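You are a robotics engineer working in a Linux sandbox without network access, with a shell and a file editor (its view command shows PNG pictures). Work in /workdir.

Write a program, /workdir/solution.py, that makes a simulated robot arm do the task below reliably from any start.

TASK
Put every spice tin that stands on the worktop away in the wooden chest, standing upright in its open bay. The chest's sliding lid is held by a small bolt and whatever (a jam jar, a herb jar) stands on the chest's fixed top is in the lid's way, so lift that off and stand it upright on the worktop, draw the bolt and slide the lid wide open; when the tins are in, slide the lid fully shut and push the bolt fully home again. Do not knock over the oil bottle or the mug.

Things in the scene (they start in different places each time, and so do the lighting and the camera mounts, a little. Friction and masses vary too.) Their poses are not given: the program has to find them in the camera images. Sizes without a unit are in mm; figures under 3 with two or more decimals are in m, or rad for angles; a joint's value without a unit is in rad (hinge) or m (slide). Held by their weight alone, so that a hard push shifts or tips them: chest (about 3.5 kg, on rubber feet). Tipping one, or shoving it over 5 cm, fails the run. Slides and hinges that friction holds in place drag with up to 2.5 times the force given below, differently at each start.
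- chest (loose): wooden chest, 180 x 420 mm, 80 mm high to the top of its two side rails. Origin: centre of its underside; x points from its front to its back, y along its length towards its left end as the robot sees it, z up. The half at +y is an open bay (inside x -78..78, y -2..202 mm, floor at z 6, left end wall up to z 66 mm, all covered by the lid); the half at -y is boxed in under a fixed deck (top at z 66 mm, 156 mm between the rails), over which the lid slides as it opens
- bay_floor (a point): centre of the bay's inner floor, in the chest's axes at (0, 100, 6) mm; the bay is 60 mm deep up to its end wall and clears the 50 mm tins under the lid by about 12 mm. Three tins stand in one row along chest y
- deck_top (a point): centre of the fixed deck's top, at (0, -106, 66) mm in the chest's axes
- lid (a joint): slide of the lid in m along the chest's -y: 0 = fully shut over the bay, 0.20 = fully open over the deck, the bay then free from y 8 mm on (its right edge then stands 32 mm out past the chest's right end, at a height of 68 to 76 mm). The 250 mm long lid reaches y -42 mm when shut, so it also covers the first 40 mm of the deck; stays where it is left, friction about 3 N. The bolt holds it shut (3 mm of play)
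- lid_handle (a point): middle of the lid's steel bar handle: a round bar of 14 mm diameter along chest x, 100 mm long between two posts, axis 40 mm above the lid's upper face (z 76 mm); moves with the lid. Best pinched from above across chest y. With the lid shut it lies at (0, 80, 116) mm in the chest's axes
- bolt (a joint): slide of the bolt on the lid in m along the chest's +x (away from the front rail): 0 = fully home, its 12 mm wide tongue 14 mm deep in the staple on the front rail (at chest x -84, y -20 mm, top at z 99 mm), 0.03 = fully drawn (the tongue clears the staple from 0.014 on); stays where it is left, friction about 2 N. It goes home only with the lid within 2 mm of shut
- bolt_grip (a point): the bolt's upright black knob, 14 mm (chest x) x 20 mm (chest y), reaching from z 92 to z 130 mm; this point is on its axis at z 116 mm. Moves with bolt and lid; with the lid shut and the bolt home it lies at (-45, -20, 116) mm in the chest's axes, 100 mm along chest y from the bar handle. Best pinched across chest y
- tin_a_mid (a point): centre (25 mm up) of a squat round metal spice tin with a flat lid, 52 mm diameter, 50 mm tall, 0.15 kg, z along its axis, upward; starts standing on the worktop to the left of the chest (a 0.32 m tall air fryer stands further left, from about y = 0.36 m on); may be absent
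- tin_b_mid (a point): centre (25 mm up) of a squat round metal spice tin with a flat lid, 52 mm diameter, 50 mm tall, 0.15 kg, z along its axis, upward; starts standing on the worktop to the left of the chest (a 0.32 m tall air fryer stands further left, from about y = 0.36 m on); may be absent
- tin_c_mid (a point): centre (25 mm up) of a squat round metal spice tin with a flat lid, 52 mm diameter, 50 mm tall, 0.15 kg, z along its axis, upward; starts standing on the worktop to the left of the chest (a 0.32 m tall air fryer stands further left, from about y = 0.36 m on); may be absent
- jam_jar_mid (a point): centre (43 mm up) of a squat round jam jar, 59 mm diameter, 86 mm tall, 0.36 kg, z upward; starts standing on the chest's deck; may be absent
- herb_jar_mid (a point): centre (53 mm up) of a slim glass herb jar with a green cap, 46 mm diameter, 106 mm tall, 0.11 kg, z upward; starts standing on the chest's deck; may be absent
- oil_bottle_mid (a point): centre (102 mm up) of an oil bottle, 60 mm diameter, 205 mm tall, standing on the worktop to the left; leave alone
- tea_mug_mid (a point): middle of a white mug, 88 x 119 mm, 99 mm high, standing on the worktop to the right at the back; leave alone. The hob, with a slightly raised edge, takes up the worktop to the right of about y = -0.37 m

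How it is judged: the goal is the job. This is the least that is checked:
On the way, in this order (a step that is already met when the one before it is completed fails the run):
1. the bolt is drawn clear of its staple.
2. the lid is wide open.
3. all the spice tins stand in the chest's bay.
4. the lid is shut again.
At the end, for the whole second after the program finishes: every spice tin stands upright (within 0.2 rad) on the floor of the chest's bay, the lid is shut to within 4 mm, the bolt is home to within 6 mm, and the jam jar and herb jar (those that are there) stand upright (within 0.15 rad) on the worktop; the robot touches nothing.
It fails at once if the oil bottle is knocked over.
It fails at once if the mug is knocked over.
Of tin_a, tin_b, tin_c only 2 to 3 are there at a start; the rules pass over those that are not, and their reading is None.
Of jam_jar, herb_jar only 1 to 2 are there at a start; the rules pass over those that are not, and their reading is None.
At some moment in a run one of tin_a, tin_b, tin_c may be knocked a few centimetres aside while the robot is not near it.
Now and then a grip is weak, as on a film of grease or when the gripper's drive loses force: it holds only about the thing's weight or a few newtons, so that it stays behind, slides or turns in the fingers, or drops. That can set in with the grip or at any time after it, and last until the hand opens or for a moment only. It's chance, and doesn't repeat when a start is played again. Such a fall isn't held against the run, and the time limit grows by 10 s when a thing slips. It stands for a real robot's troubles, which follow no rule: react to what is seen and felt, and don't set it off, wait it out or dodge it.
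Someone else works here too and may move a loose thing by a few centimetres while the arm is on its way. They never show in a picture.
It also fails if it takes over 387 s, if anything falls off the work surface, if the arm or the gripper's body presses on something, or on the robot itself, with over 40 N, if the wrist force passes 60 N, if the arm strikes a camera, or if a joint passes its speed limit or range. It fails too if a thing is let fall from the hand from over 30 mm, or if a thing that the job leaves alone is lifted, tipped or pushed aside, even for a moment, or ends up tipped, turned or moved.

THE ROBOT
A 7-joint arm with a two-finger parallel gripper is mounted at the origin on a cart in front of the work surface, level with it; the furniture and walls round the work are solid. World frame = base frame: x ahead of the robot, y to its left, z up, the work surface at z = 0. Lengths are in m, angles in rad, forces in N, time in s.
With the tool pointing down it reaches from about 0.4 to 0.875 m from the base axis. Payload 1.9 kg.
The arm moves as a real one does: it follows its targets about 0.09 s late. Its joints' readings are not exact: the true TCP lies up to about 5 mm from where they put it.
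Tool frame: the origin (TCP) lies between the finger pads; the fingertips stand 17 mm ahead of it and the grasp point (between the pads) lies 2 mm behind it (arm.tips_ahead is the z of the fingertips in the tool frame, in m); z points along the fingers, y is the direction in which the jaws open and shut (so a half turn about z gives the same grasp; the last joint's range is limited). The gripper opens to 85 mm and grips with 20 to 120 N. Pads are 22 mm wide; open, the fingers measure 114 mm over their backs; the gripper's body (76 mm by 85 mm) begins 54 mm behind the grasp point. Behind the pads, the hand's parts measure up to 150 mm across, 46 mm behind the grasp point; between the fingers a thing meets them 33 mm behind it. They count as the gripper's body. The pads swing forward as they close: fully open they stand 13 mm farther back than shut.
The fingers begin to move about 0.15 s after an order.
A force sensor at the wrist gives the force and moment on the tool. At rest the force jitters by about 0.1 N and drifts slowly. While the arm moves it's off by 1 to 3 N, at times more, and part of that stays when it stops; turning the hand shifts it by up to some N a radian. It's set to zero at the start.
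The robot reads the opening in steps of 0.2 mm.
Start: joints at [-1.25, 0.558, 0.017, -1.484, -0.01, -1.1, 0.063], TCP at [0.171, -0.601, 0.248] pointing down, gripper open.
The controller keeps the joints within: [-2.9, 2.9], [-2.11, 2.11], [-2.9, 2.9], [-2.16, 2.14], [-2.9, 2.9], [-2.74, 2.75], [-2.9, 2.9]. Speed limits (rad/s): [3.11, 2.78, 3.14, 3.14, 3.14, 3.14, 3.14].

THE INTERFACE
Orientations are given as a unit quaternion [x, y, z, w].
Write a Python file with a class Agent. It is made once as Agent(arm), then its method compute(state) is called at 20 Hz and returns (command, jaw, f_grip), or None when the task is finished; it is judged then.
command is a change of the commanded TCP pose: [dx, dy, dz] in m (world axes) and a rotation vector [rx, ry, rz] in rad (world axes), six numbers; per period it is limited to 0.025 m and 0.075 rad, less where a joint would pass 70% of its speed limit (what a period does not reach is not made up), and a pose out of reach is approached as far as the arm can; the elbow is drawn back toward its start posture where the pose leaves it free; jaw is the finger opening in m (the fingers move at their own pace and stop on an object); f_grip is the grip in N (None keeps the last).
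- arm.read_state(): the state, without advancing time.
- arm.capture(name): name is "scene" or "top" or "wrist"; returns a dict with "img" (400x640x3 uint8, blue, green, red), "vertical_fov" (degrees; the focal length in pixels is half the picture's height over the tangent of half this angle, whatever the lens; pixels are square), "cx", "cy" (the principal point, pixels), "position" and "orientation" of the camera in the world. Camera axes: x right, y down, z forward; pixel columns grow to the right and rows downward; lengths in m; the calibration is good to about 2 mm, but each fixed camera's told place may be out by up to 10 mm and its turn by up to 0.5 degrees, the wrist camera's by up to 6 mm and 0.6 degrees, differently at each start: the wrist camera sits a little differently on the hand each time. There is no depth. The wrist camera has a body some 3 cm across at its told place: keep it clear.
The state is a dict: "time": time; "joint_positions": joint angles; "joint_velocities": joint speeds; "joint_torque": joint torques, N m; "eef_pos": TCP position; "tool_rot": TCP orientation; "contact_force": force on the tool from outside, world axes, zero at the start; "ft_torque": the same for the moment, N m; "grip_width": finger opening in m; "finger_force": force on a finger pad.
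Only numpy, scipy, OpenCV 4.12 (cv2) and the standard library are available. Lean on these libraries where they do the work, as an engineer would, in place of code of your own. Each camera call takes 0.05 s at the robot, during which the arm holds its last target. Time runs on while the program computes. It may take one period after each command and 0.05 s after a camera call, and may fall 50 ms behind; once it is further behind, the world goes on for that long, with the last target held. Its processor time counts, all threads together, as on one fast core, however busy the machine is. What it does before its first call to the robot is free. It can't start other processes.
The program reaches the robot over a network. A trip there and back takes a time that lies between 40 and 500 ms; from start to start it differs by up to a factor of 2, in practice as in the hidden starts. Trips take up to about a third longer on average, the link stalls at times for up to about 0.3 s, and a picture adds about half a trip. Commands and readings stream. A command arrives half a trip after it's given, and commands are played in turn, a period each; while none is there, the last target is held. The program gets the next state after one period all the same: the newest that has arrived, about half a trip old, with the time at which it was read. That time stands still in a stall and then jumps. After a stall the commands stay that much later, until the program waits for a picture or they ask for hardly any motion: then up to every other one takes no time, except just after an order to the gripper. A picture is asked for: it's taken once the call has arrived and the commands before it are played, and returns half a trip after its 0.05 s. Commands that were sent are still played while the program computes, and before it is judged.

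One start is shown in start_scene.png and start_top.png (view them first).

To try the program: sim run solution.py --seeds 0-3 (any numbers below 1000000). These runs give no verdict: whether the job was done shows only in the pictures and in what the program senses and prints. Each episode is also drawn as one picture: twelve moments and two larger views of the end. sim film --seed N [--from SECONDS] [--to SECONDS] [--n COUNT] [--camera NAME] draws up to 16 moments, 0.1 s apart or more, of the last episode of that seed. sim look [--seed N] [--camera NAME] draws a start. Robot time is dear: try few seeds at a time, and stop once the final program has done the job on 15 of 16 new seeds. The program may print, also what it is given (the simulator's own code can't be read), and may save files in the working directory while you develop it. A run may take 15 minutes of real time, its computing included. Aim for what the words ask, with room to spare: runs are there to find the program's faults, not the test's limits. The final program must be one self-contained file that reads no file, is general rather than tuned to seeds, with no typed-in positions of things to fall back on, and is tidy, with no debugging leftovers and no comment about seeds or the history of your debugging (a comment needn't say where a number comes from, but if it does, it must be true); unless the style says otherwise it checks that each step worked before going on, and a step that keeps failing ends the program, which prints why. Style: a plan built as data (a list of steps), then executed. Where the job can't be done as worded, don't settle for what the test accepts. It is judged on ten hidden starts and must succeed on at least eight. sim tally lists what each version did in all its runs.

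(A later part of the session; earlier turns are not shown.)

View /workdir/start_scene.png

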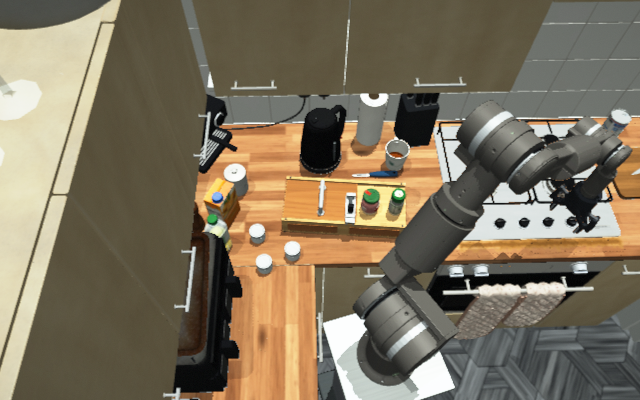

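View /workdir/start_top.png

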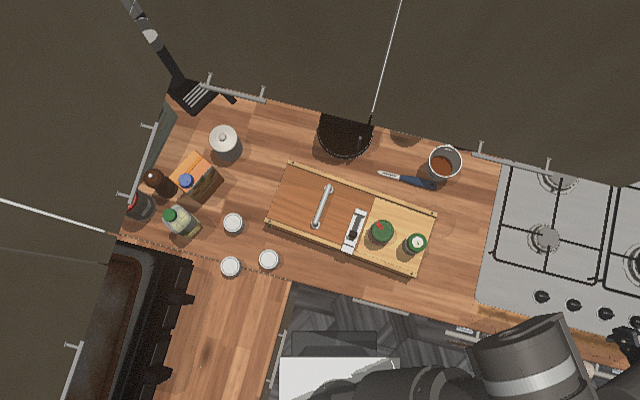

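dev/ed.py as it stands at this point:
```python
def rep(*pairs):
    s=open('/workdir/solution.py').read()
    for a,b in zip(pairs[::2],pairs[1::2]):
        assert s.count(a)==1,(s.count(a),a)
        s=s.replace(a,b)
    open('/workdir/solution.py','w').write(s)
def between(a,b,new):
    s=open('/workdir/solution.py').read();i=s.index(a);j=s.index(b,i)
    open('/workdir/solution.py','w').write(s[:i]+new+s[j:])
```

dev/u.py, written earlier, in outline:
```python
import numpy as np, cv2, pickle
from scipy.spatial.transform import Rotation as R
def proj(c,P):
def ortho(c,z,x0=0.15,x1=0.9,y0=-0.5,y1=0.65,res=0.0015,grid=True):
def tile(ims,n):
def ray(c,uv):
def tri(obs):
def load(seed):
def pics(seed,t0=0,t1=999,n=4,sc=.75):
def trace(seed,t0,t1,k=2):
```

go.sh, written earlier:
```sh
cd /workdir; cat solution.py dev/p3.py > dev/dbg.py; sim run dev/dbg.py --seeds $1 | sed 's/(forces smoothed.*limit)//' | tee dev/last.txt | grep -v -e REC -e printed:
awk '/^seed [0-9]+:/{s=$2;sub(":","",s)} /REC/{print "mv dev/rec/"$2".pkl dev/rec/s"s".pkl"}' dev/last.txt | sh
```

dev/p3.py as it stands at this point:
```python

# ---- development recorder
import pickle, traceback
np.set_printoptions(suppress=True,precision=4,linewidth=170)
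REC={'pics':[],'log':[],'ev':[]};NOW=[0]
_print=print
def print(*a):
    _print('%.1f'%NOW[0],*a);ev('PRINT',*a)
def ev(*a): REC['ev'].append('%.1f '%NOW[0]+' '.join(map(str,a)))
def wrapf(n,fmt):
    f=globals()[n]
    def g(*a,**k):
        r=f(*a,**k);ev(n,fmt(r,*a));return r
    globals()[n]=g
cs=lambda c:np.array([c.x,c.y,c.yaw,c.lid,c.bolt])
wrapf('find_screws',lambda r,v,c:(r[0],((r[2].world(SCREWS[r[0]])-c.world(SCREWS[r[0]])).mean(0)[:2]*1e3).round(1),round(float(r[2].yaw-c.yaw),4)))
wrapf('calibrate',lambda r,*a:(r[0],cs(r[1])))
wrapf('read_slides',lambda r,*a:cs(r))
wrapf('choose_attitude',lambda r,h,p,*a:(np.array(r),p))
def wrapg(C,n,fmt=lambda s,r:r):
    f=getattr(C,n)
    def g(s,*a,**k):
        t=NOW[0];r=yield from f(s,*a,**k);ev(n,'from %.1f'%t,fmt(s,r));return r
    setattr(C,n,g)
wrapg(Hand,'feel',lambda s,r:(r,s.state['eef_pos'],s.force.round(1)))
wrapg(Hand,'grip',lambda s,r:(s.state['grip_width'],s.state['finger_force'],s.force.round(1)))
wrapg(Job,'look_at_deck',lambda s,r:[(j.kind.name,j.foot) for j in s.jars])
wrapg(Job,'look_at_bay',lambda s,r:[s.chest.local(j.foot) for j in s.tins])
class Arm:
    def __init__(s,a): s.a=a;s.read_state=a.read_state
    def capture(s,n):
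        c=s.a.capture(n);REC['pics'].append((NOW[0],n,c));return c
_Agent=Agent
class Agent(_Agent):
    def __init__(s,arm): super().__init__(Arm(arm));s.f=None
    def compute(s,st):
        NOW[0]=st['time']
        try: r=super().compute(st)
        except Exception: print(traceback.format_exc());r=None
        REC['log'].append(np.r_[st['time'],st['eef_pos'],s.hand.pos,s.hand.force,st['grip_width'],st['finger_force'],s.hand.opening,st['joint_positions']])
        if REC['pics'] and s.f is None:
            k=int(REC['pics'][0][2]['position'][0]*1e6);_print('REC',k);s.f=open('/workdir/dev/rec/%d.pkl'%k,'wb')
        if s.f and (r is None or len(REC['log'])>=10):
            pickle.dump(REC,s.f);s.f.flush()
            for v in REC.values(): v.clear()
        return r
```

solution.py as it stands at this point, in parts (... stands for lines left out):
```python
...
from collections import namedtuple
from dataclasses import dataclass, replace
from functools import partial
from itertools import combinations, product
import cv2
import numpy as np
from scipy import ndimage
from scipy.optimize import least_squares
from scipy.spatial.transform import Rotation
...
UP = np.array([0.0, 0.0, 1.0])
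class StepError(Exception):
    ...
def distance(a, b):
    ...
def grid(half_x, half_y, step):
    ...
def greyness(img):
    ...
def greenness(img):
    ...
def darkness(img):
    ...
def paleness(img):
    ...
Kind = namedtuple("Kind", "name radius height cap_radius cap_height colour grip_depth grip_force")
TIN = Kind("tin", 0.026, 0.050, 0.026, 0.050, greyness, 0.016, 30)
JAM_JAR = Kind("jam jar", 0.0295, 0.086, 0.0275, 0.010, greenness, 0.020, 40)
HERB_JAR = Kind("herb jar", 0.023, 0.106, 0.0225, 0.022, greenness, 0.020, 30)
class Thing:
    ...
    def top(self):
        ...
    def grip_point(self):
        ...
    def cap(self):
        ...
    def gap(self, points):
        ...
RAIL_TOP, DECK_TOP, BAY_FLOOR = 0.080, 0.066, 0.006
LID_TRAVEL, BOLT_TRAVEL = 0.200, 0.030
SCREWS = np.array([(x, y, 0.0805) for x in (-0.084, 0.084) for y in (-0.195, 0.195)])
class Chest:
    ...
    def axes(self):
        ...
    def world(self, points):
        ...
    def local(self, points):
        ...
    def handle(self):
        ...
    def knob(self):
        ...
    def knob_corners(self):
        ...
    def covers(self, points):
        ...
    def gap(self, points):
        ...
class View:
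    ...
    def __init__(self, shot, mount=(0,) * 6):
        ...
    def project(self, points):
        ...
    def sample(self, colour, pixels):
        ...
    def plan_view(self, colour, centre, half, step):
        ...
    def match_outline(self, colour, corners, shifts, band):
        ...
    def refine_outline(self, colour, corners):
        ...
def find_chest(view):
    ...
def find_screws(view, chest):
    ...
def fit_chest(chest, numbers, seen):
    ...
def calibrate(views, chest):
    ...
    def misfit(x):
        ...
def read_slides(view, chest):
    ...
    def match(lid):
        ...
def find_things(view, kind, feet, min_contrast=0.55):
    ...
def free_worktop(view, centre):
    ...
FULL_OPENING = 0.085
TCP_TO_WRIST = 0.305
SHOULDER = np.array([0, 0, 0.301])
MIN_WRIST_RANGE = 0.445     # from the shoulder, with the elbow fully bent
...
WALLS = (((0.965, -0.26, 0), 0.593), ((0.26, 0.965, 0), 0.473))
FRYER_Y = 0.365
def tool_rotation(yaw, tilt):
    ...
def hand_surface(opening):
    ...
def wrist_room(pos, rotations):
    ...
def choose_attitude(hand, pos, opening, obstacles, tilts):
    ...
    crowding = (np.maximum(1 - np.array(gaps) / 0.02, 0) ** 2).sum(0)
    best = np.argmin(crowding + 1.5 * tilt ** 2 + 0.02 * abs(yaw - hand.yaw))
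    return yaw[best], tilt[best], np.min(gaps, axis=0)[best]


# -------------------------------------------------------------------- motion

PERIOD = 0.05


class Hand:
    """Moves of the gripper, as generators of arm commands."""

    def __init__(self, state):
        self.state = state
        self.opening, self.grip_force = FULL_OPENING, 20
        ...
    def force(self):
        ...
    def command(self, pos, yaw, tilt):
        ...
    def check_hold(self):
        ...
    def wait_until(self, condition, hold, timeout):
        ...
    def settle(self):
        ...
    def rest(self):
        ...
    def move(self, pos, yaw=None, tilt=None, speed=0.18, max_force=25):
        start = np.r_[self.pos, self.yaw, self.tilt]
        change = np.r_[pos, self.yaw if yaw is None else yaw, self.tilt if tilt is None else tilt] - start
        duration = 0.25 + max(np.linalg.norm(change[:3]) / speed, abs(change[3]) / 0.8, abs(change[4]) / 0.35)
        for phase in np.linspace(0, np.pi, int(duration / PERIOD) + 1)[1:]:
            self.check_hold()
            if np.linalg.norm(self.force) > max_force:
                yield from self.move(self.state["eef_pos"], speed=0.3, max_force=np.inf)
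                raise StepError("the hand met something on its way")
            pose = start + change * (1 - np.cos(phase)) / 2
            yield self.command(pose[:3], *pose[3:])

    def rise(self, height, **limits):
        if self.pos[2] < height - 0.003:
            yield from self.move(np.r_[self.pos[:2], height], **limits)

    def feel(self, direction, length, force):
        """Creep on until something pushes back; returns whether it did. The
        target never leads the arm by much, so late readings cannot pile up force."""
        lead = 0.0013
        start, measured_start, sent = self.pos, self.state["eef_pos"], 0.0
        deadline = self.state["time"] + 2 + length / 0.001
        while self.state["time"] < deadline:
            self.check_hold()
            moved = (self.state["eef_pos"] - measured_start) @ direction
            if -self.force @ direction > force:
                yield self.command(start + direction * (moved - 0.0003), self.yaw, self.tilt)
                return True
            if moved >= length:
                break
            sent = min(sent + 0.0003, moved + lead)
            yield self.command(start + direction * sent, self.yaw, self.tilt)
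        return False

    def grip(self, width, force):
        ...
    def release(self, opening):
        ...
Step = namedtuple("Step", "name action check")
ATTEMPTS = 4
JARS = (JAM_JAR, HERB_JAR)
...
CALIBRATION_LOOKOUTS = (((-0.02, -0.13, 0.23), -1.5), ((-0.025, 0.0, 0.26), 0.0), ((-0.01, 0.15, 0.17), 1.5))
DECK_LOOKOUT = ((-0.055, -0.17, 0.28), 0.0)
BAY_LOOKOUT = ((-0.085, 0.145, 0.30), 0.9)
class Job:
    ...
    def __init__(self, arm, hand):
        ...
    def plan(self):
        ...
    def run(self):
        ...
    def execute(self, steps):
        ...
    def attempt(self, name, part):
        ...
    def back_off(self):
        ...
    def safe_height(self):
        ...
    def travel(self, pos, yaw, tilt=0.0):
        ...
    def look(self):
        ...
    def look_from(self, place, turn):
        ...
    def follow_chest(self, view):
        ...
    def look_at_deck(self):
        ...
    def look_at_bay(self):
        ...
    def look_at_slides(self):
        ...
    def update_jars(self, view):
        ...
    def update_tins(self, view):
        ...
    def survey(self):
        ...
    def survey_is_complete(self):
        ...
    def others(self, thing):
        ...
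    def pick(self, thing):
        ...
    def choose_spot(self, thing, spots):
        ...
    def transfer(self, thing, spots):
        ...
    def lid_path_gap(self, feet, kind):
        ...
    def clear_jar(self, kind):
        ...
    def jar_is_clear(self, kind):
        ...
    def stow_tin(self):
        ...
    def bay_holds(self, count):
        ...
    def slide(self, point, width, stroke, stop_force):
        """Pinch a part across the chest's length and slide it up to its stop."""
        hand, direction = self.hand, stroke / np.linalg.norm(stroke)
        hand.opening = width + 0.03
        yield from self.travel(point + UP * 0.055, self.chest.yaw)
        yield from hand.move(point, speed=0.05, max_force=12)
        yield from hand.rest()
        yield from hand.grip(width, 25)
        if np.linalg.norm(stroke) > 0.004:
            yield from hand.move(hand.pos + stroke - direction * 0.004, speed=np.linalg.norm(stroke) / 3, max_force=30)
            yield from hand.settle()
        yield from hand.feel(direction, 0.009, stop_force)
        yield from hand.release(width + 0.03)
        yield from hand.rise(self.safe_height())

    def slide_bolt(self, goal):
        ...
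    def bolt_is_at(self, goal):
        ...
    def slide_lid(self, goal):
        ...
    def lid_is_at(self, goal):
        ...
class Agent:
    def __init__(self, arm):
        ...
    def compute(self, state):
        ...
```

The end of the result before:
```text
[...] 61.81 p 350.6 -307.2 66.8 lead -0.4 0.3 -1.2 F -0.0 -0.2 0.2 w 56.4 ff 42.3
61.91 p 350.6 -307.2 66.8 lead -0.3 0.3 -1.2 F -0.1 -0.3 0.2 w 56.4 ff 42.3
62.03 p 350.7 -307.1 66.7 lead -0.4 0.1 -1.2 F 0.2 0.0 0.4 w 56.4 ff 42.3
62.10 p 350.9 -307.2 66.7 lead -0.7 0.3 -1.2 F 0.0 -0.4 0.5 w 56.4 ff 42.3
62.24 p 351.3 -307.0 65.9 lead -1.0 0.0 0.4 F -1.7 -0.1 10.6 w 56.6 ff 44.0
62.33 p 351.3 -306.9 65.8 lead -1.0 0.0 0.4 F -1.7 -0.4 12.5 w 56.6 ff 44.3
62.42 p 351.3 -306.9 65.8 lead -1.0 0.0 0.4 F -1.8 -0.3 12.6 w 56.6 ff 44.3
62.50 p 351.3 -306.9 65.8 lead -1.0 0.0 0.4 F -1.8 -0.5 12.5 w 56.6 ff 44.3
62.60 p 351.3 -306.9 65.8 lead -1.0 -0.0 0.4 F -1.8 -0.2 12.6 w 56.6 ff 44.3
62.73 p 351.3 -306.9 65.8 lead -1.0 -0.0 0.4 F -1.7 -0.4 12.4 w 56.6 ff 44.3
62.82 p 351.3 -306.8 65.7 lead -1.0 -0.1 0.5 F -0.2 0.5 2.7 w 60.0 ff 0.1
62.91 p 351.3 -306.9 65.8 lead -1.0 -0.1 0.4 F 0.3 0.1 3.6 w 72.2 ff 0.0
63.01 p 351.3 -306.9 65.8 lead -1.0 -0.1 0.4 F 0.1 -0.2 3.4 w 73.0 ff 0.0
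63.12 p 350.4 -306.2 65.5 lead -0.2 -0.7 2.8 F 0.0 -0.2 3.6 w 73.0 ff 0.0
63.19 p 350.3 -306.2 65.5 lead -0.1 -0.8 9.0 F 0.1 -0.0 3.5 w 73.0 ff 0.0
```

```bash
cd /workdir/dev; python3 - <<'E'
from ed import *
rep('''    def feel(self''','''    def give_way(self, direction):
        """One period's shift that eases the force across a direction."""
        across = self.force - direction * (self.force @ direction)
        return across * COMPLIANCE * PERIOD

    def drag(self, direction, length, duration):
        """Move a gripped part along its guide, giving way to the guide's forces."""
        phases = np.linspace(0, np.pi, int(duration / PERIOD) + 1)
        for advance in np.diff(-np.cos(phases)) * length / 2:
            self.check_hold()
            if -self.force @ direction > 20 or np.linalg.norm(self.force) > 45:
                yield from self.recoil("it is stuck")
            yield self.command(self.pos + direction * advance + self.give_way(direction), self.yaw, self.tilt)

    def feel(self''',
'''                yield from self.move(self.state["eef_pos"], speed=0.3, max_force=np.inf)
                raise StepError("the hand met something on its way")
''','''                yield from self.recoil("the hand met something on its way")
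''',
'''    def rise(''','''    def recoil(self, reason):
        """Take the target back to where the arm was last known to be, and give up the move."""
        yield from self.move(self.state["eef_pos"], speed=0.3, max_force=np.inf)
        raise StepError(reason)

    def rise(''',
"PERIOD = 0.05\n","PERIOD = 0.05\nCOMPLIANCE = 2e-5           # m/s for each N of sideways force\n",
'''            moved = (self''','''            start = start + self.give_way(direction)
            moved = (self''')
between("        yield from self.travel(point + UP * 0.055","        yield from hand.feel(direction",'''        # Coming in along the stroke spares the joints a reversal, and its jerk, while gripping.
        run_up = point - direction * 0.008
        yield from self.travel(run_up + UP * 0.055, self.chest.yaw)
        yield from hand.move(run_up, speed=0.05, max_force=12)
        yield from hand.move(point, speed=0.012, max_force=12)
        yield from hand.rest()
        yield from hand.grip(width, 20)
        length = max(np.linalg.norm(stroke) - 0.003, 0)
        yield from hand.drag(direction, length, 2.5 + length / 0.05)
        yield from hand.settle()
''')
s=open('p3.py').read()
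s=s.replace("wrapg(Hand,'feel'","wrapg(Hand,'drag',lambda s,r:s.force.round(1))\nwrapg(Hand,'feel'");open('p3.py','w').write(s)
E
cat >> u.py <<'E'
def peaks(seed,th=15):
    L=load(seed)['log'];F=np.linalg.norm(L[:,7:10],axis=1)
    from scipy.signal import find_peaks
    print(seed,[(round(float(L[i,0]),1),L[i,7:10].round().astype(int).tolist(),round(L[i,10]*1e3)) for i in find_peaks(F,th,distance=50)[0]])
E
time sh go.sh 1; python3 -c "
from u import *
evs(1,68);peaks(1);pics(1,68,n=5,sc=.6)"
```

View /workdir/dev/a.png

```text
seed 1: ran (244.37 s, 2.01 s of it while the program computed)
  peaks : {'wrist_N': 33.07, 'joint_speed': 0.45}; upsets: ['tin_b knocked at 34.6 s']
    241.9 the job is done
seed 1 drawn, picture: /workdir/pics/film_14_1.png
1 run
69.9 find_screws (([0, 1, 2, 3]), ([ 0.1, -0. ]), 0.0005)
69.9 read_slides [ 0.5058  0.0031 -0.2113 -0.0002 -0.0003]
75.7 grip from 74.5 (0.019604, 24.618684947490692, ([ -0.5, -15.3,   8.4]))
78.7 drag from 75.7 [-3.6 -3.5  3.2]
80.8 feel from 78.9 (True, ([ 0.4871, -0.0136,  0.1224]), ([-11.9,  -0.5,  12.4]))
83.5 find_screws (([0, 1, 2, 3]), ([-0.,  0.]), 0.0001)
83.5 read_slides [ 0.5058  0.0031 -0.2113  0.0001  0.0298]
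84.7 find_screws (([0, 1, 2, 3]), ([0.1, 0.1]), -0.0003)
84.7 read_slides [ 0.5058  0.0031 -0.2113  0.0001  0.0298]
90.4 grip from 89.3 (0.013182, 21.114569306373596, ([0.5, 4.6, 0.1]))
96.8 drag from 90.4 [ 3.8  3.9 -3.2]
106.1 feel from 97.0 (True, ([ 0.4788, -0.1187,  0.1156]), ([ 3.6, 11. , -6.4]))
109.0 find_screws (([0, 2]), ([-2.3, -5.1]), -0.0018)
109.0 read_slides [ 0.5039 -0.0021 -0.213   0.1991  0.0298]
113.7 find_screws (([1, 2, 3]), ([0.4, 2. ]), 0.0006)
113.7 look_at_bay from 109.0 [([-0.145,  0.149,  0.   ]), ([-0.1567,  0.2389,  0.    ]), ([-0.116 ,  0.3232,  0.    ])]
113.7 choose_attitude (([-1.762 ,  0.4   ,  0.0019]), ([0.459 , 0.3403, 0.034 ]))
124.3 grip from 123.3 (0.051376, 31.934908032417297, ([-1.9, -2. , 14.6]))
124.3 choose_attitude (([-1.8048,  0.4   ,  0.0053]), ([0.5397, 0.1641, 0.04  ]))
133.5 feel from 130.8 (True, ([0.5399, 0.164 , 0.0397]), ([-1.1, -0.4,  5.8]))
140.9 find_screws (([1, 2, 3]), ([-0.2, -0.1]), -0.001)
140.9 look_at_bay from 135.5 [([-0.1568,  0.2388,  0.    ]), ([-0.1449,  0.1489,  0.    ]), ([-0.0005,  0.1651,  0.006 ])]
142.2 find_screws (([1, 2, 3]), ([-0.2, -0.1]), -0.001)
142.2 look_at_bay from 140.9 [([-0.145,  0.149,  0.   ]), ([-0.1567,  0.2389,  0.    ]), ([-0.0005,  0.1651,  0.006 ])]
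142.2 choose_attitude (([ 2.0859, -0.15  ,  0.0211]), ([0.4015, 0.2664, 0.034 ]))
152.3 grip from 151.2 (0.051376, 29.61387187242508, ([-1.1,  3.2, 14.6]))
152.3 choose_attitude (([ 1.3907, -0.15  ,  0.0071]), ([0.5262, 0.1016, 0.04  ]))
163.2 feel from 160.4 (True, ([0.5265, 0.1014, 0.0407]), ([-2.7, -0.9, 16.2]))
168.1 find_screws (([1, 2, 3]), ([-0.3,  0. ]), -0.0006)
168.1 look_at_bay from 165.2 [([-0.1449,  0.1488,  0.    ]), ([-0.0002,  0.1649,  0.006 ]), ([-0.0002,  0.1035,  0.006 ])]
169.4 find_screws (([1, 2, 3]), ([-0.3,  0. ]), -0.0006)
169.4 look_at_bay from 168.1 [([-0.145,  0.149,  0.   ]), ([-0.0003,  0.1648,  0.006 ]), ([-0.0005,  0.1037,  0.006 ])]
169.4 choose_attitude (([-0.1796,  0.1   ,  0.0118]), ([0.3939, 0.1761, 0.034 ]))
176.7 grip from 175.7 (0.051376, 30.260368287563324, ([-0.8, -0.9, 21.2]))
176.7 choose_attitude (([1.3834, 0.1   , 0.0081]), ([0.5136, 0.0429, 0.04  ]))
186.7 feel from 185.4 (True, ([0.5138, 0.043 , 0.0437]), ([-2.5,  1.5, 13.1]))
191.8 find_screws (([1, 2, 3]), ([-0.2,  0.1]), -0.0005)
191.8 look_at_bay from 188.8 [([-0.0002,  0.1649,  0.006 ]), ([-0.0001,  0.043 ,  0.006 ]), ([0.0008, 0.1009, 0.006 ])]
196.7 find_screws (([0, 2]), ([-0.3, -2. ]), -0.0014)
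196.7 read_slides [ 0.5042 -0.0022 -0.2138  0.1991  0.0296]
203.8 grip from 202.7 (0.013182, 21.276310086250305, ([-3.7,  3.8,  2.4]))
210.2 drag from 203.8 [-8.2 -2.5  1.4]
223.3 feel from 212.2 (False, ([0.5185, 0.0804, 0.1167]), ([ -1.7,  -3.7, -26.8]))
226.2 find_screws (([0, 1, 2, 3]), ([-2.6,  4. ]), -0.0009)
226.2 read_slides [ 0.5017  0.0018 -0.2148 -0.0007  0.0299]
227.7 find_screws (([0, 1, 2, 3]), ([0. , 0.1]), 0.0003)
227.7 read_slides [ 0.5017  0.0018 -0.2148 -0.0004  0.0297]
233.5 grip from 232.4 (0.019604, 24.14533495903015, ([-2. , -0.2,  3.2]))
236.5 drag from 233.5 [ 1.4 -8.1 -1.9]
239.1 feel from 236.7 (True, ([ 0.453 , -0.0077,  0.1223]), ([ 7.9, -8.6, -9.6]))
241.9 find_screws (([0, 1, 2, 3]), ([0. , 0.1]), 0.0004)
241.9 read_slides [ 0.5017  0.0018 -0.2148 -0.0004 -0.0006]
241.9 PRINT the job is done
1 [(29.3, [-3, 2, 24], 45), (37.1, [0, 2, 16], 44), (51.6, [-5, 2, 37], 57), (62.6, [0, 0, 17], 57), (76.6, [-7, -17, 12], 20), (81.2, [-12, -1, 13], 20), (101.8, [5, 9, -12], 13), (105.0, [5, 9, -12], 13), (124.7, [-2, -1, 24], 51), (133.7, [-3, -2, 20], 51), (151.9, [-2, 5, 23], 51), (163.5, [-5, 0, 21], 51), (176.4, [-1, 0, 26], 51), (187.0, [-3, 2, 15], 51), (207.3, [3, -5, -23], 13), (213.8, [-8, -2, 28], 13), (216.3, [-6, -3, 27], 13), (221.9, [-2, -4, -27], 13), (239.5, [9, -10, -10], 20)]

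real	3m14.009s
user	0m0.039s
sys	0m0.013s
```

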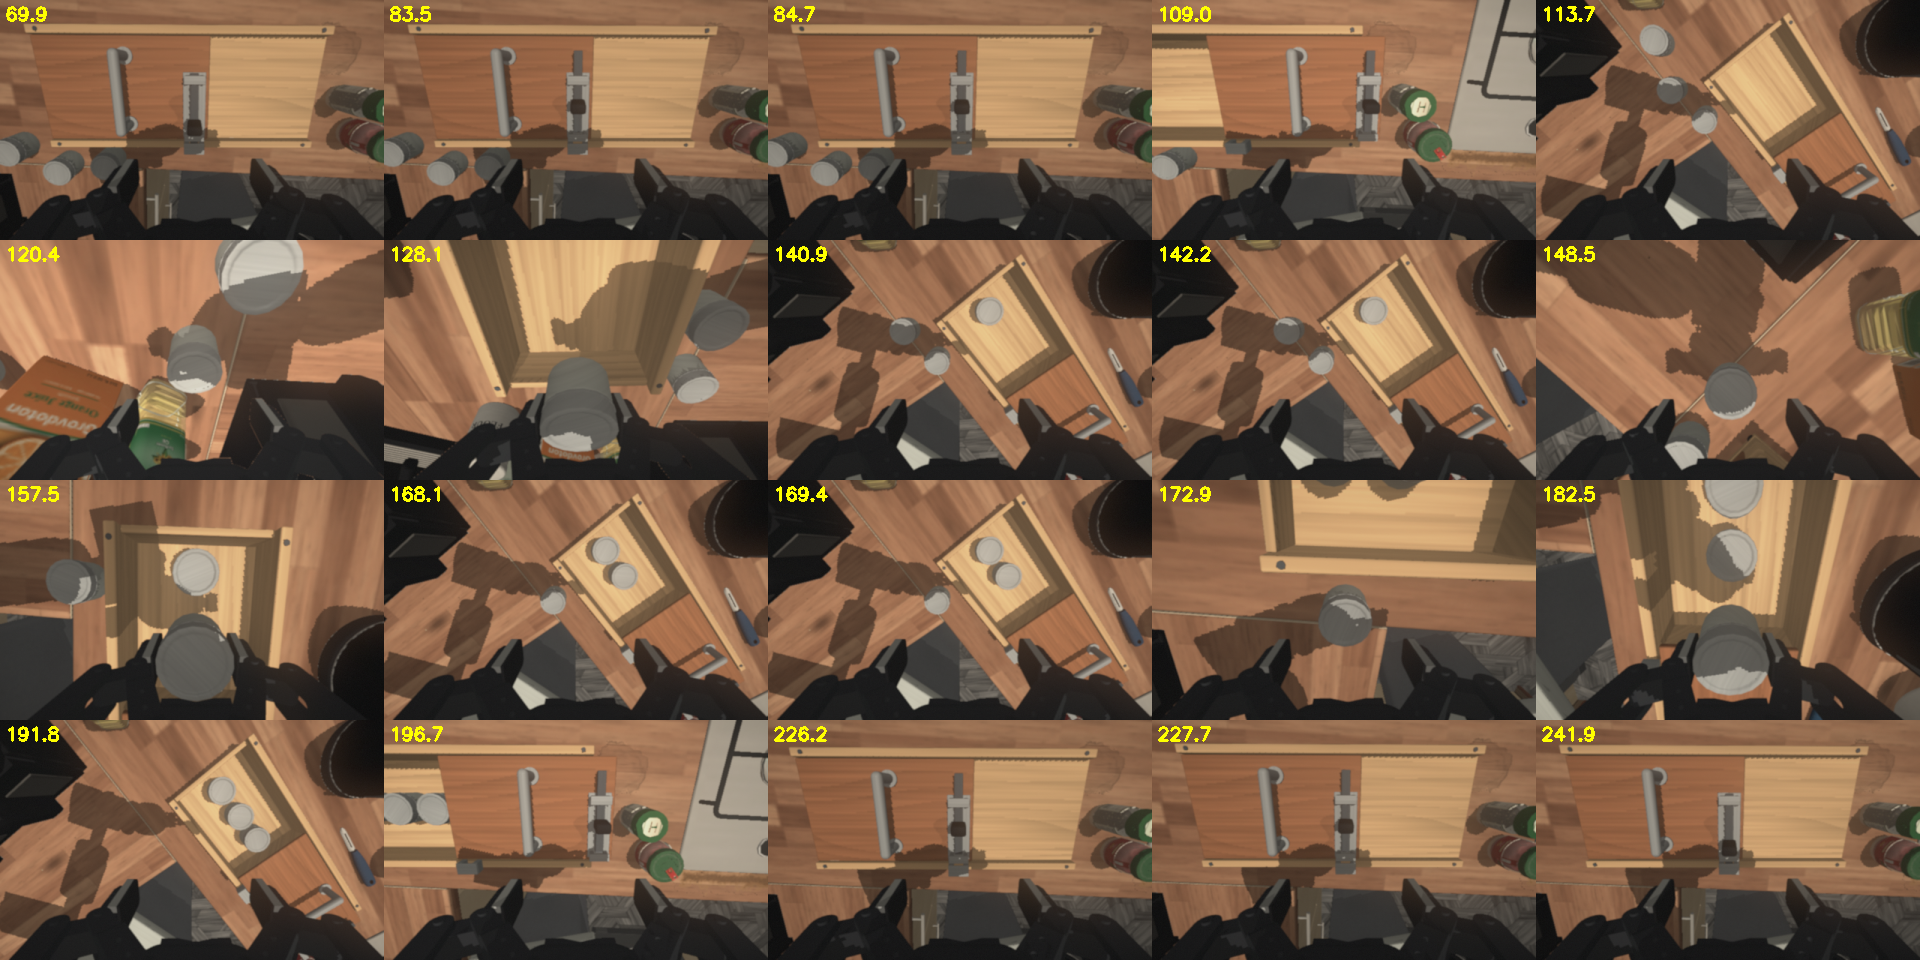

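```bash
cd /workdir/dev; python3 -c "
from u import *
trace(1,90,100,8);print();trace(1,204,216,8);print();trace(1,175.5,178,6);print();trace(1,183.4,189,4);print();trace(1,163,165.6,3)"; sim film --seed 1 --from 183 --to 189 --n 8 --camera wrist
```

```text
90.03 p 522.5 81.4 115.8 lead -0.1 0.1 -0.2 F -1.2 4.3 1.9 w 13.2 ff 21.3
90.42 p 522.5 81.2 115.8 lead -0.0 0.3 -0.2 F 0.5 4.6 0.1 w 13.2 ff 21.1
90.83 p 522.4 80.9 115.8 lead -0.5 -1.7 -0.3 F -0.7 4.8 -1.2 w 13.2 ff 21.0
91.22 p 522.3 80.3 115.8 lead -1.7 -7.0 -0.2 F -2.6 4.6 1.5 w 13.2 ff 21.2
91.62 p 521.4 76.2 115.9 lead -2.7 -12.3 -0.4 F 2.0 4.4 -7.7 w 13.2 ff 20.6
92.03 p 519.3 66.4 115.9 lead -3.3 -14.8 -0.4 F 0.6 4.7 -6.2 w 13.2 ff 20.6
92.43 p 516.8 54.4 115.8 lead -4.0 -17.7 -0.4 F -0.0 5.8 -6.6 w 13.2 ff 20.6
92.83 p 513.8 40.6 115.8 lead -4.7 -20.7 -0.5 F -0.1 5.2 -6.2 w 13.2 ff 20.7
93.22 p 510.4 24.6 115.8 lead -5.2 -22.9 -0.5 F 0.2 4.8 -5.7 w 13.2 ff 20.7
93.63 p 506.5 6.2 115.7 lead -5.3 -23.3 -0.5 F -0.2 4.6 -5.3 w 13.2 ff 20.7
94.03 p 502.8 -11.2 115.7 lead -5.6 -24.6 -0.5 F 0.1 3.8 -3.0 w 13.2 ff 20.8
94.42 p 498.7 -30.1 115.7 lead -5.4 -23.7 -0.5 F 0.1 3.9 -2.5 w 13.2 ff 20.9
94.81 p 495.0 -47.6 115.6 lead -5.2 -22.6 -0.4 F 0.9 5.1 -1.9 w 13.2 ff 21.0
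95.22 p 491.2 -65.3 115.6 lead -4.4 -19.2 -0.4 F 0.7 5.1 -1.7 w 13.2 ff 21.0
95.59 p 488.2 -79.2 115.6 lead -3.9 -16.9 -0.4 F 1.2 4.1 -0.8 w 13.2 ff 21.1
96.03 p 485.2 -92.9 115.6 lead -2.8 -11.7 -0.4 F 1.8 4.6 -0.4 w 13.2 ff 21.1
96.42 p 483.2 -102.4 115.6 lead -1.8 -7.2 -0.4 F 1.2 4.6 -0.4 w 13.2 ff 21.1
96.83 p 481.8 -108.7 115.6 lead -0.7 -2.3 -0.5 F 3.8 3.9 -3.2 w 13.2 ff 20.9
97.22 p 481.2 -111.2 115.6 lead -0.4 -1.3 -0.5 F 5.0 3.0 -6.2 w 13.2 ff 20.6
97.62 p 481.1 -112.0 115.7 lead -0.5 -1.9 -0.6 F 6.0 3.0 -8.1 w 13.2 ff 20.5
98.03 p 480.7 -113.5 115.7 lead -0.5 -1.9 -0.7 F 6.6 2.9 -10.3 w 13.2 ff 20.3
98.43 p 480.4 -115.1 115.7 lead -0.4 -1.9 -0.8 F 7.0 2.7 -9.8 w 13.2 ff 20.4
98.83 p 480.2 -115.4 115.7 lead -0.3 -2.0 -0.8 F 7.3 8.2 -6.5 w 13.2 ff 20.7
99.22 p 480.1 -115.6 115.6 lead -0.2 -2.0 -0.9 F 5.6 10.2 -5.5 w 13.2 ff 20.9
99.62 p 480.1 -115.6 115.6 lead -0.2 -2.0 -0.9 F 5.6 9.8 -5.4 w 13.2 ff 21.0

204.09 p 478.8 -118.3 116.0 lead 0.4 1.3 0.1 F -5.5 5.6 2.0 w 13.2 ff 21.3
204.50 p 478.8 -118.2 116.0 lead 1.5 6.3 0.1 F -4.1 2.0 0.1 w 13.2 ff 21.1
204.90 p 478.8 -118.1 116.0 lead 3.3 14.5 0.0 F -3.1 -3.3 -2.1 w 13.2 ff 20.9
205.30 p 480.7 -109.3 116.0 lead 3.8 17.3 0.1 F -5.6 -2.5 0.0 w 13.2 ff 21.0
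205.71 p 483.1 -98.4 116.0 lead 4.5 20.6 0.1 F -5.9 -3.4 0.7 w 13.2 ff 21.0
206.10 p 486.1 -83.9 116.0 lead 5.1 22.5 0.1 F 0.8 -4.8 2.4 w 13.2 ff 21.2
206.49 p 489.5 -67.2 116.0 lead 5.5 23.6 0.1 F 8.4 -6.0 1.5 w 13.2 ff 21.2
206.88 p 492.4 -50.5 116.0 lead 6.9 25.5 0.1 F 13.4 -7.2 0.2 w 13.2 ff 21.0
207.31 p 494.7 -30.0 116.3 lead 8.6 23.7 -0.4 F 3.2 -5.1 -23.4 w 13.2 ff 19.6
207.61 p 497.3 -15.8 116.3 lead 10.0 27.7 -0.5 F 2.8 -5.0 -18.3 w 13.2 ff 20.0
208.11 p 502.0 4.7 116.1 lead 9.0 23.9 -0.4 F -7.1 -2.7 -1.7 w 13.2 ff 21.3
208.44 p 505.2 19.4 116.1 lead 9.0 24.1 -0.4 F -8.5 -2.3 0.0 w 13.2 ff 21.5
208.86 p 508.7 35.9 116.1 lead 8.0 19.8 -0.4 F -8.7 -2.1 0.8 w 13.2 ff 21.6
209.28 p 511.8 50.3 116.1 lead 6.8 14.7 -0.4 F -8.9 -2.1 1.5 w 13.2 ff 21.6
209.68 p 514.1 61.0 116.1 lead 5.8 9.9 -0.4 F -8.8 -1.9 1.3 w 13.2 ff 21.6
210.10 p 515.8 68.7 116.2 lead 4.5 4.6 -0.4 F -8.3 -1.8 1.0 w 13.2 ff 21.6
210.51 p 516.6 72.5 116.2 lead 3.7 0.8 -0.4 F -8.2 -1.9 1.3 w 13.2 ff 21.6
210.88 p 516.8 73.5 116.1 lead 3.5 -0.2 -0.4 F -8.0 -2.1 5.6 w 13.2 ff 22.0
211.31 p 517.0 74.3 116.0 lead 3.3 -1.0 -0.3 F -8.2 -1.9 10.9 w 13.2 ff 22.4
211.67 p 517.1 74.8 116.0 lead 3.2 -1.5 -0.3 F -8.2 -2.1 13.6 w 13.2 ff 22.8
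212.10 p 517.2 75.3 116.0 lead 3.1 -2.0 -0.2 F -8.5 -2.2 17.3 w 13.2 ff 23.1
212.50 p 517.3 75.8 115.9 lead 3.3 -0.9 -0.1 F -8.2 -2.1 20.4 w 13.2 ff 23.4
212.89 p 517.4 76.2 115.9 lead 3.3 -0.9 0.1 F -8.3 -2.1 23.2 w 13.2 ff 23.6
213.28 p 517.5 76.5 115.9 lead 3.2 -0.9 0.4 F -8.2 -2.4 25.4 w 13.2 ff 23.7
213.71 p 517.5 76.9 115.8 lead 3.2 -0.9 0.6 F -8.0 -2.5 27.3 w 13.2 ff 23.9
214.10 p 517.6 77.4 115.9 lead 3.1 -0.9 0.7 F -6.9 -2.4 21.8 w 13.2 ff 23.5
214.43 p 517.7 77.7 115.9 lead 3.1 -0.9 0.9 F -5.6 -2.7 23.7 w 13.2 ff 23.5
214.84 p 517.7 77.8 115.9 lead 3.0 -0.8 1.1 F -6.8 -2.2 24.4 w 13.2 ff 23.6
215.28 p 517.7 77.9 115.9 lead 3.0 -0.8 1.3 F -6.7 -2.5 25.5 w 13.2 ff 23.7
215.70 p 517.7 78.1 115.8 lead 3.0 -0.8 1.5 F -5.4 -2.7 25.7 w 13.2 ff 23.7

175.53 p 395.8 176.5 34.5 lead -0.1 -0.1 -0.5 F 0.2 0.2 0.2 w 72.0 ff 0.0
175.80 p 395.9 176.5 34.2 lead -0.1 -0.1 -0.1 F 0.1 -0.1 -0.1 w 72.0 ff 0.0
176.15 p 395.9 176.5 34.2 lead -0.1 -0.1 -0.1 F -0.1 0.1 -0.1 w 72.0 ff 0.0
176.39 p 395.9 176.5 34.3 lead -0.2 -0.1 -0.2 F -0.8 -0.0 26.2 w 51.4 ff 30.7
176.72 p 395.9 176.5 34.3 lead -0.2 -0.1 0.0 F -0.8 -0.9 21.2 w 51.4 ff 30.3
176.90 p 395.9 176.5 34.3 lead -0.2 -0.1 12.6 F -0.8 -0.7 21.2 w 51.4 ff 30.3
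177.33 p 395.9 176.5 34.2 lead -0.1 -0.1 39.5 F -0.1 -0.4 -1.1 w 51.7 ff 9.7
177.65 p 392.9 176.9 44.1 lead 2.8 -0.5 60.3 F 0.0 -0.5 -2.3 w 51.0 ff 37.0
177.95 p 393.9 176.0 72.7 lead 1.8 0.4 54.7 F 0.6 -1.6 -1.3 w 51.0 ff 37.1

183.40 p 513.9 43.1 134.4 lead -0.3 -0.1 -4.0 F -0.3 0.0 -0.3 w 51.0 ff 37.2
183.57 p 513.9 43.1 134.4 lead -0.3 -0.1 -14.8 F 0.0 0.2 -0.3 w 51.0 ff 37.2
183.80 p 513.8 43.2 133.2 lead -0.2 -0.2 -29.5 F 0.0 0.1 0.3 w 51.0 ff 37.2
184.00 p 516.2 43.6 126.1 lead -2.6 -0.7 -40.6 F -0.4 0.2 -0.1 w 51.0 ff 37.2
184.15 p 518.8 44.2 116.9 lead -5.2 -1.3 -48.9 F 1.0 0.4 -0.1 w 51.0 ff 37.2
184.40 p 515.0 43.3 93.6 lead -1.4 -0.4 -39.2 F -0.1 0.6 -0.4 w 51.0 ff 37.2
184.59 p 514.1 43.1 75.9 lead -0.6 -0.2 -28.8 F -0.0 1.1 0.2 w 51.0 ff 37.2
184.80 p 513.7 43.0 59.5 lead -0.2 -0.1 -13.4 F -0.3 0.3 -1.0 w 51.0 ff 37.2
184.96 p 513.3 42.9 51.4 lead 0.2 -0.0 -5.4 F -0.4 -0.0 -0.6 w 51.0 ff 37.2
185.17 p 513.8 43.0 46.8 lead -0.2 -0.1 -0.8 F -0.4 0.6 -0.4 w 51.0 ff 37.2
185.41 p 513.0 42.9 46.2 lead 0.6 0.0 -0.5 F -0.4 0.1 -0.4 w 51.0 ff 37.2
185.61 p 512.4 42.8 46.1 lead 1.2 0.2 -1.5 F -0.6 0.2 -0.7 w 51.0 ff 37.2
185.81 p 511.6 42.6 45.6 lead 2.0 0.3 -1.5 F -0.1 0.1 -0.5 w 51.0 ff 37.2
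185.96 p 511.0 42.4 45.1 lead 2.6 0.5 -1.5 F -0.2 0.2 -0.3 w 51.0 ff 37.2
186.18 p 512.5 42.8 44.3 lead 1.0 0.1 -1.5 F 0.3 0.2 -0.0 w 51.0 ff 37.2
186.38 p 513.3 42.9 44.2 lead 0.3 -0.0 -1.5 F -0.0 -0.2 -0.2 w 51.0 ff 37.2
186.58 p 513.7 43.0 43.7 lead -0.1 -0.1 0.1 F -1.2 1.5 7.9 w 51.0 ff 38.0
186.81 p 513.9 42.9 43.6 lead -0.4 0.0 0.2 F -2.5 1.4 13.6 w 51.0 ff 38.5
186.99 p 513.9 42.9 43.6 lead -0.4 -0.0 0.2 F -3.0 1.7 15.3 w 51.0 ff 38.7
187.18 p 514.1 42.8 43.7 lead -0.5 0.1 0.1 F -1.3 -0.1 5.6 w 51.0 ff 37.7
187.38 p 514.1 43.2 43.9 lead -0.6 -0.2 -0.0 F -0.3 0.1 1.3 w 65.9 ff 0.0
187.56 p 514.3 43.2 44.1 lead -0.7 -0.2 3.9 F -0.3 0.2 1.3 w 66.1 ff 0.0
187.75 p 514.5 43.2 44.3 lead -0.9 -0.3 20.8 F -0.4 0.0 1.4 w 66.1 ff 0.0
188.01 p 513.9 43.1 44.5 lead -0.3 -0.2 47.3 F -0.4 0.3 1.5 w 66.1 ff 0.0
188.20 p 511.5 42.4 49.1 lead 2.0 0.5 72.9 F -0.1 0.4 0.7 w 66.1 ff 0.0
188.41 p 513.2 43.0 74.8 lead 0.3 -0.0 74.0 F 0.6 1.5 2.2 w 66.1 ff 0.0
188.56 p 513.7 43.4 97.4 lead -0.1 -0.5 68.5 F -0.3 -0.2 1.7 w 66.1 ff 0.0
188.81 p 513.5 44.1 134.7 lead -0.2 -0.7 35.8 F 0.5 -1.4 1.3 w 66.1 ff 0.0
188.97 p 513.4 44.6 154.9 lead -5.8 9.4 27.5 F 0.4 -0.4 1.4 w 66.1 ff 0.0

163.01 p 526.4 101.5 40.9 lead -0.1 0.1 -1.0 F -0.4 -0.5 1.3 w 51.2 ff 31.6
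163.20 p 526.5 101.4 40.7 lead -0.3 0.1 0.6 F -3.4 -0.6 17.6 w 51.2 ff 33.2
163.35 p 526.6 101.4 40.7 lead -0.4 0.1 0.7 F -3.8 -0.8 19.2 w 51.2 ff 33.4
163.49 p 526.6 101.4 40.6 lead -0.4 0.1 0.7 F -4.4 -0.7 21.0 w 51.2 ff 33.5
163.66 p 526.7 101.4 40.6 lead -0.4 0.1 0.7 F -4.4 1.6 20.6 w 51.2 ff 33.5
163.80 p 526.6 101.2 40.5 lead -0.4 0.3 0.8 F -0.6 -0.8 1.3 w 65.9 ff 0.0
163.93 p 526.6 102.0 40.4 lead -0.4 -0.5 2.7 F -0.3 -0.4 1.6 w 66.1 ff 0.0
164.05 p 525.6 101.4 40.1 lead 0.6 0.2 12.6 F -0.5 -0.7 1.1 w 66.1 ff 0.0
164.21 p 525.6 100.9 40.1 lead 0.6 0.6 29.0 F -0.1 -0.6 1.2 w 66.1 ff 0.0
164.40 p 526.0 100.7 40.8 lead 0.2 0.8 49.5 F -0.2 -0.9 0.8 w 66.1 ff 0.0
164.56 p 524.4 101.1 49.3 lead 1.9 0.4 64.1 F -0.2 -0.3 1.8 w 66.1 ff 0.0
164.70 p 521.7 101.6 63.8 lead 4.5 -0.1 71.8 F -1.8 -0.4 1.9 w 66.1 ff 0.0
164.86 p 524.1 100.9 85.9 lead 2.2 0.7 67.9 F -0.2 0.1 1.9 w 66.1 ff 0.0
165.00 p 524.5 101.3 107.8 lead 1.7 0.3 58.0 F 0.5 -0.8 0.1 w 66.1 ff 0.0
165.14 p 524.7 101.4 129.5 lead 1.5 0.1 40.5 F 0.3 -0.5 2.1 w 66.1 ff 0.0
165.31 p 525.6 101.3 150.4 lead -2.7 2.8 25.5 F -0.0 0.2 1.4 w 66.1 ff 0.0
165.46 p 526.2 101.4 164.1 lead -12.8 10.1 28.3 F 0.1 0.7 1.5 w 66.1 ff 0.0
165.59 p 526.4 101.5 169.8 lead -26.9 20.8 46.9 F -0.2 -0.8 1.6 w 66.1 ff 0.0
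picture: /workdir/dev/pics/part_0_1.png
```

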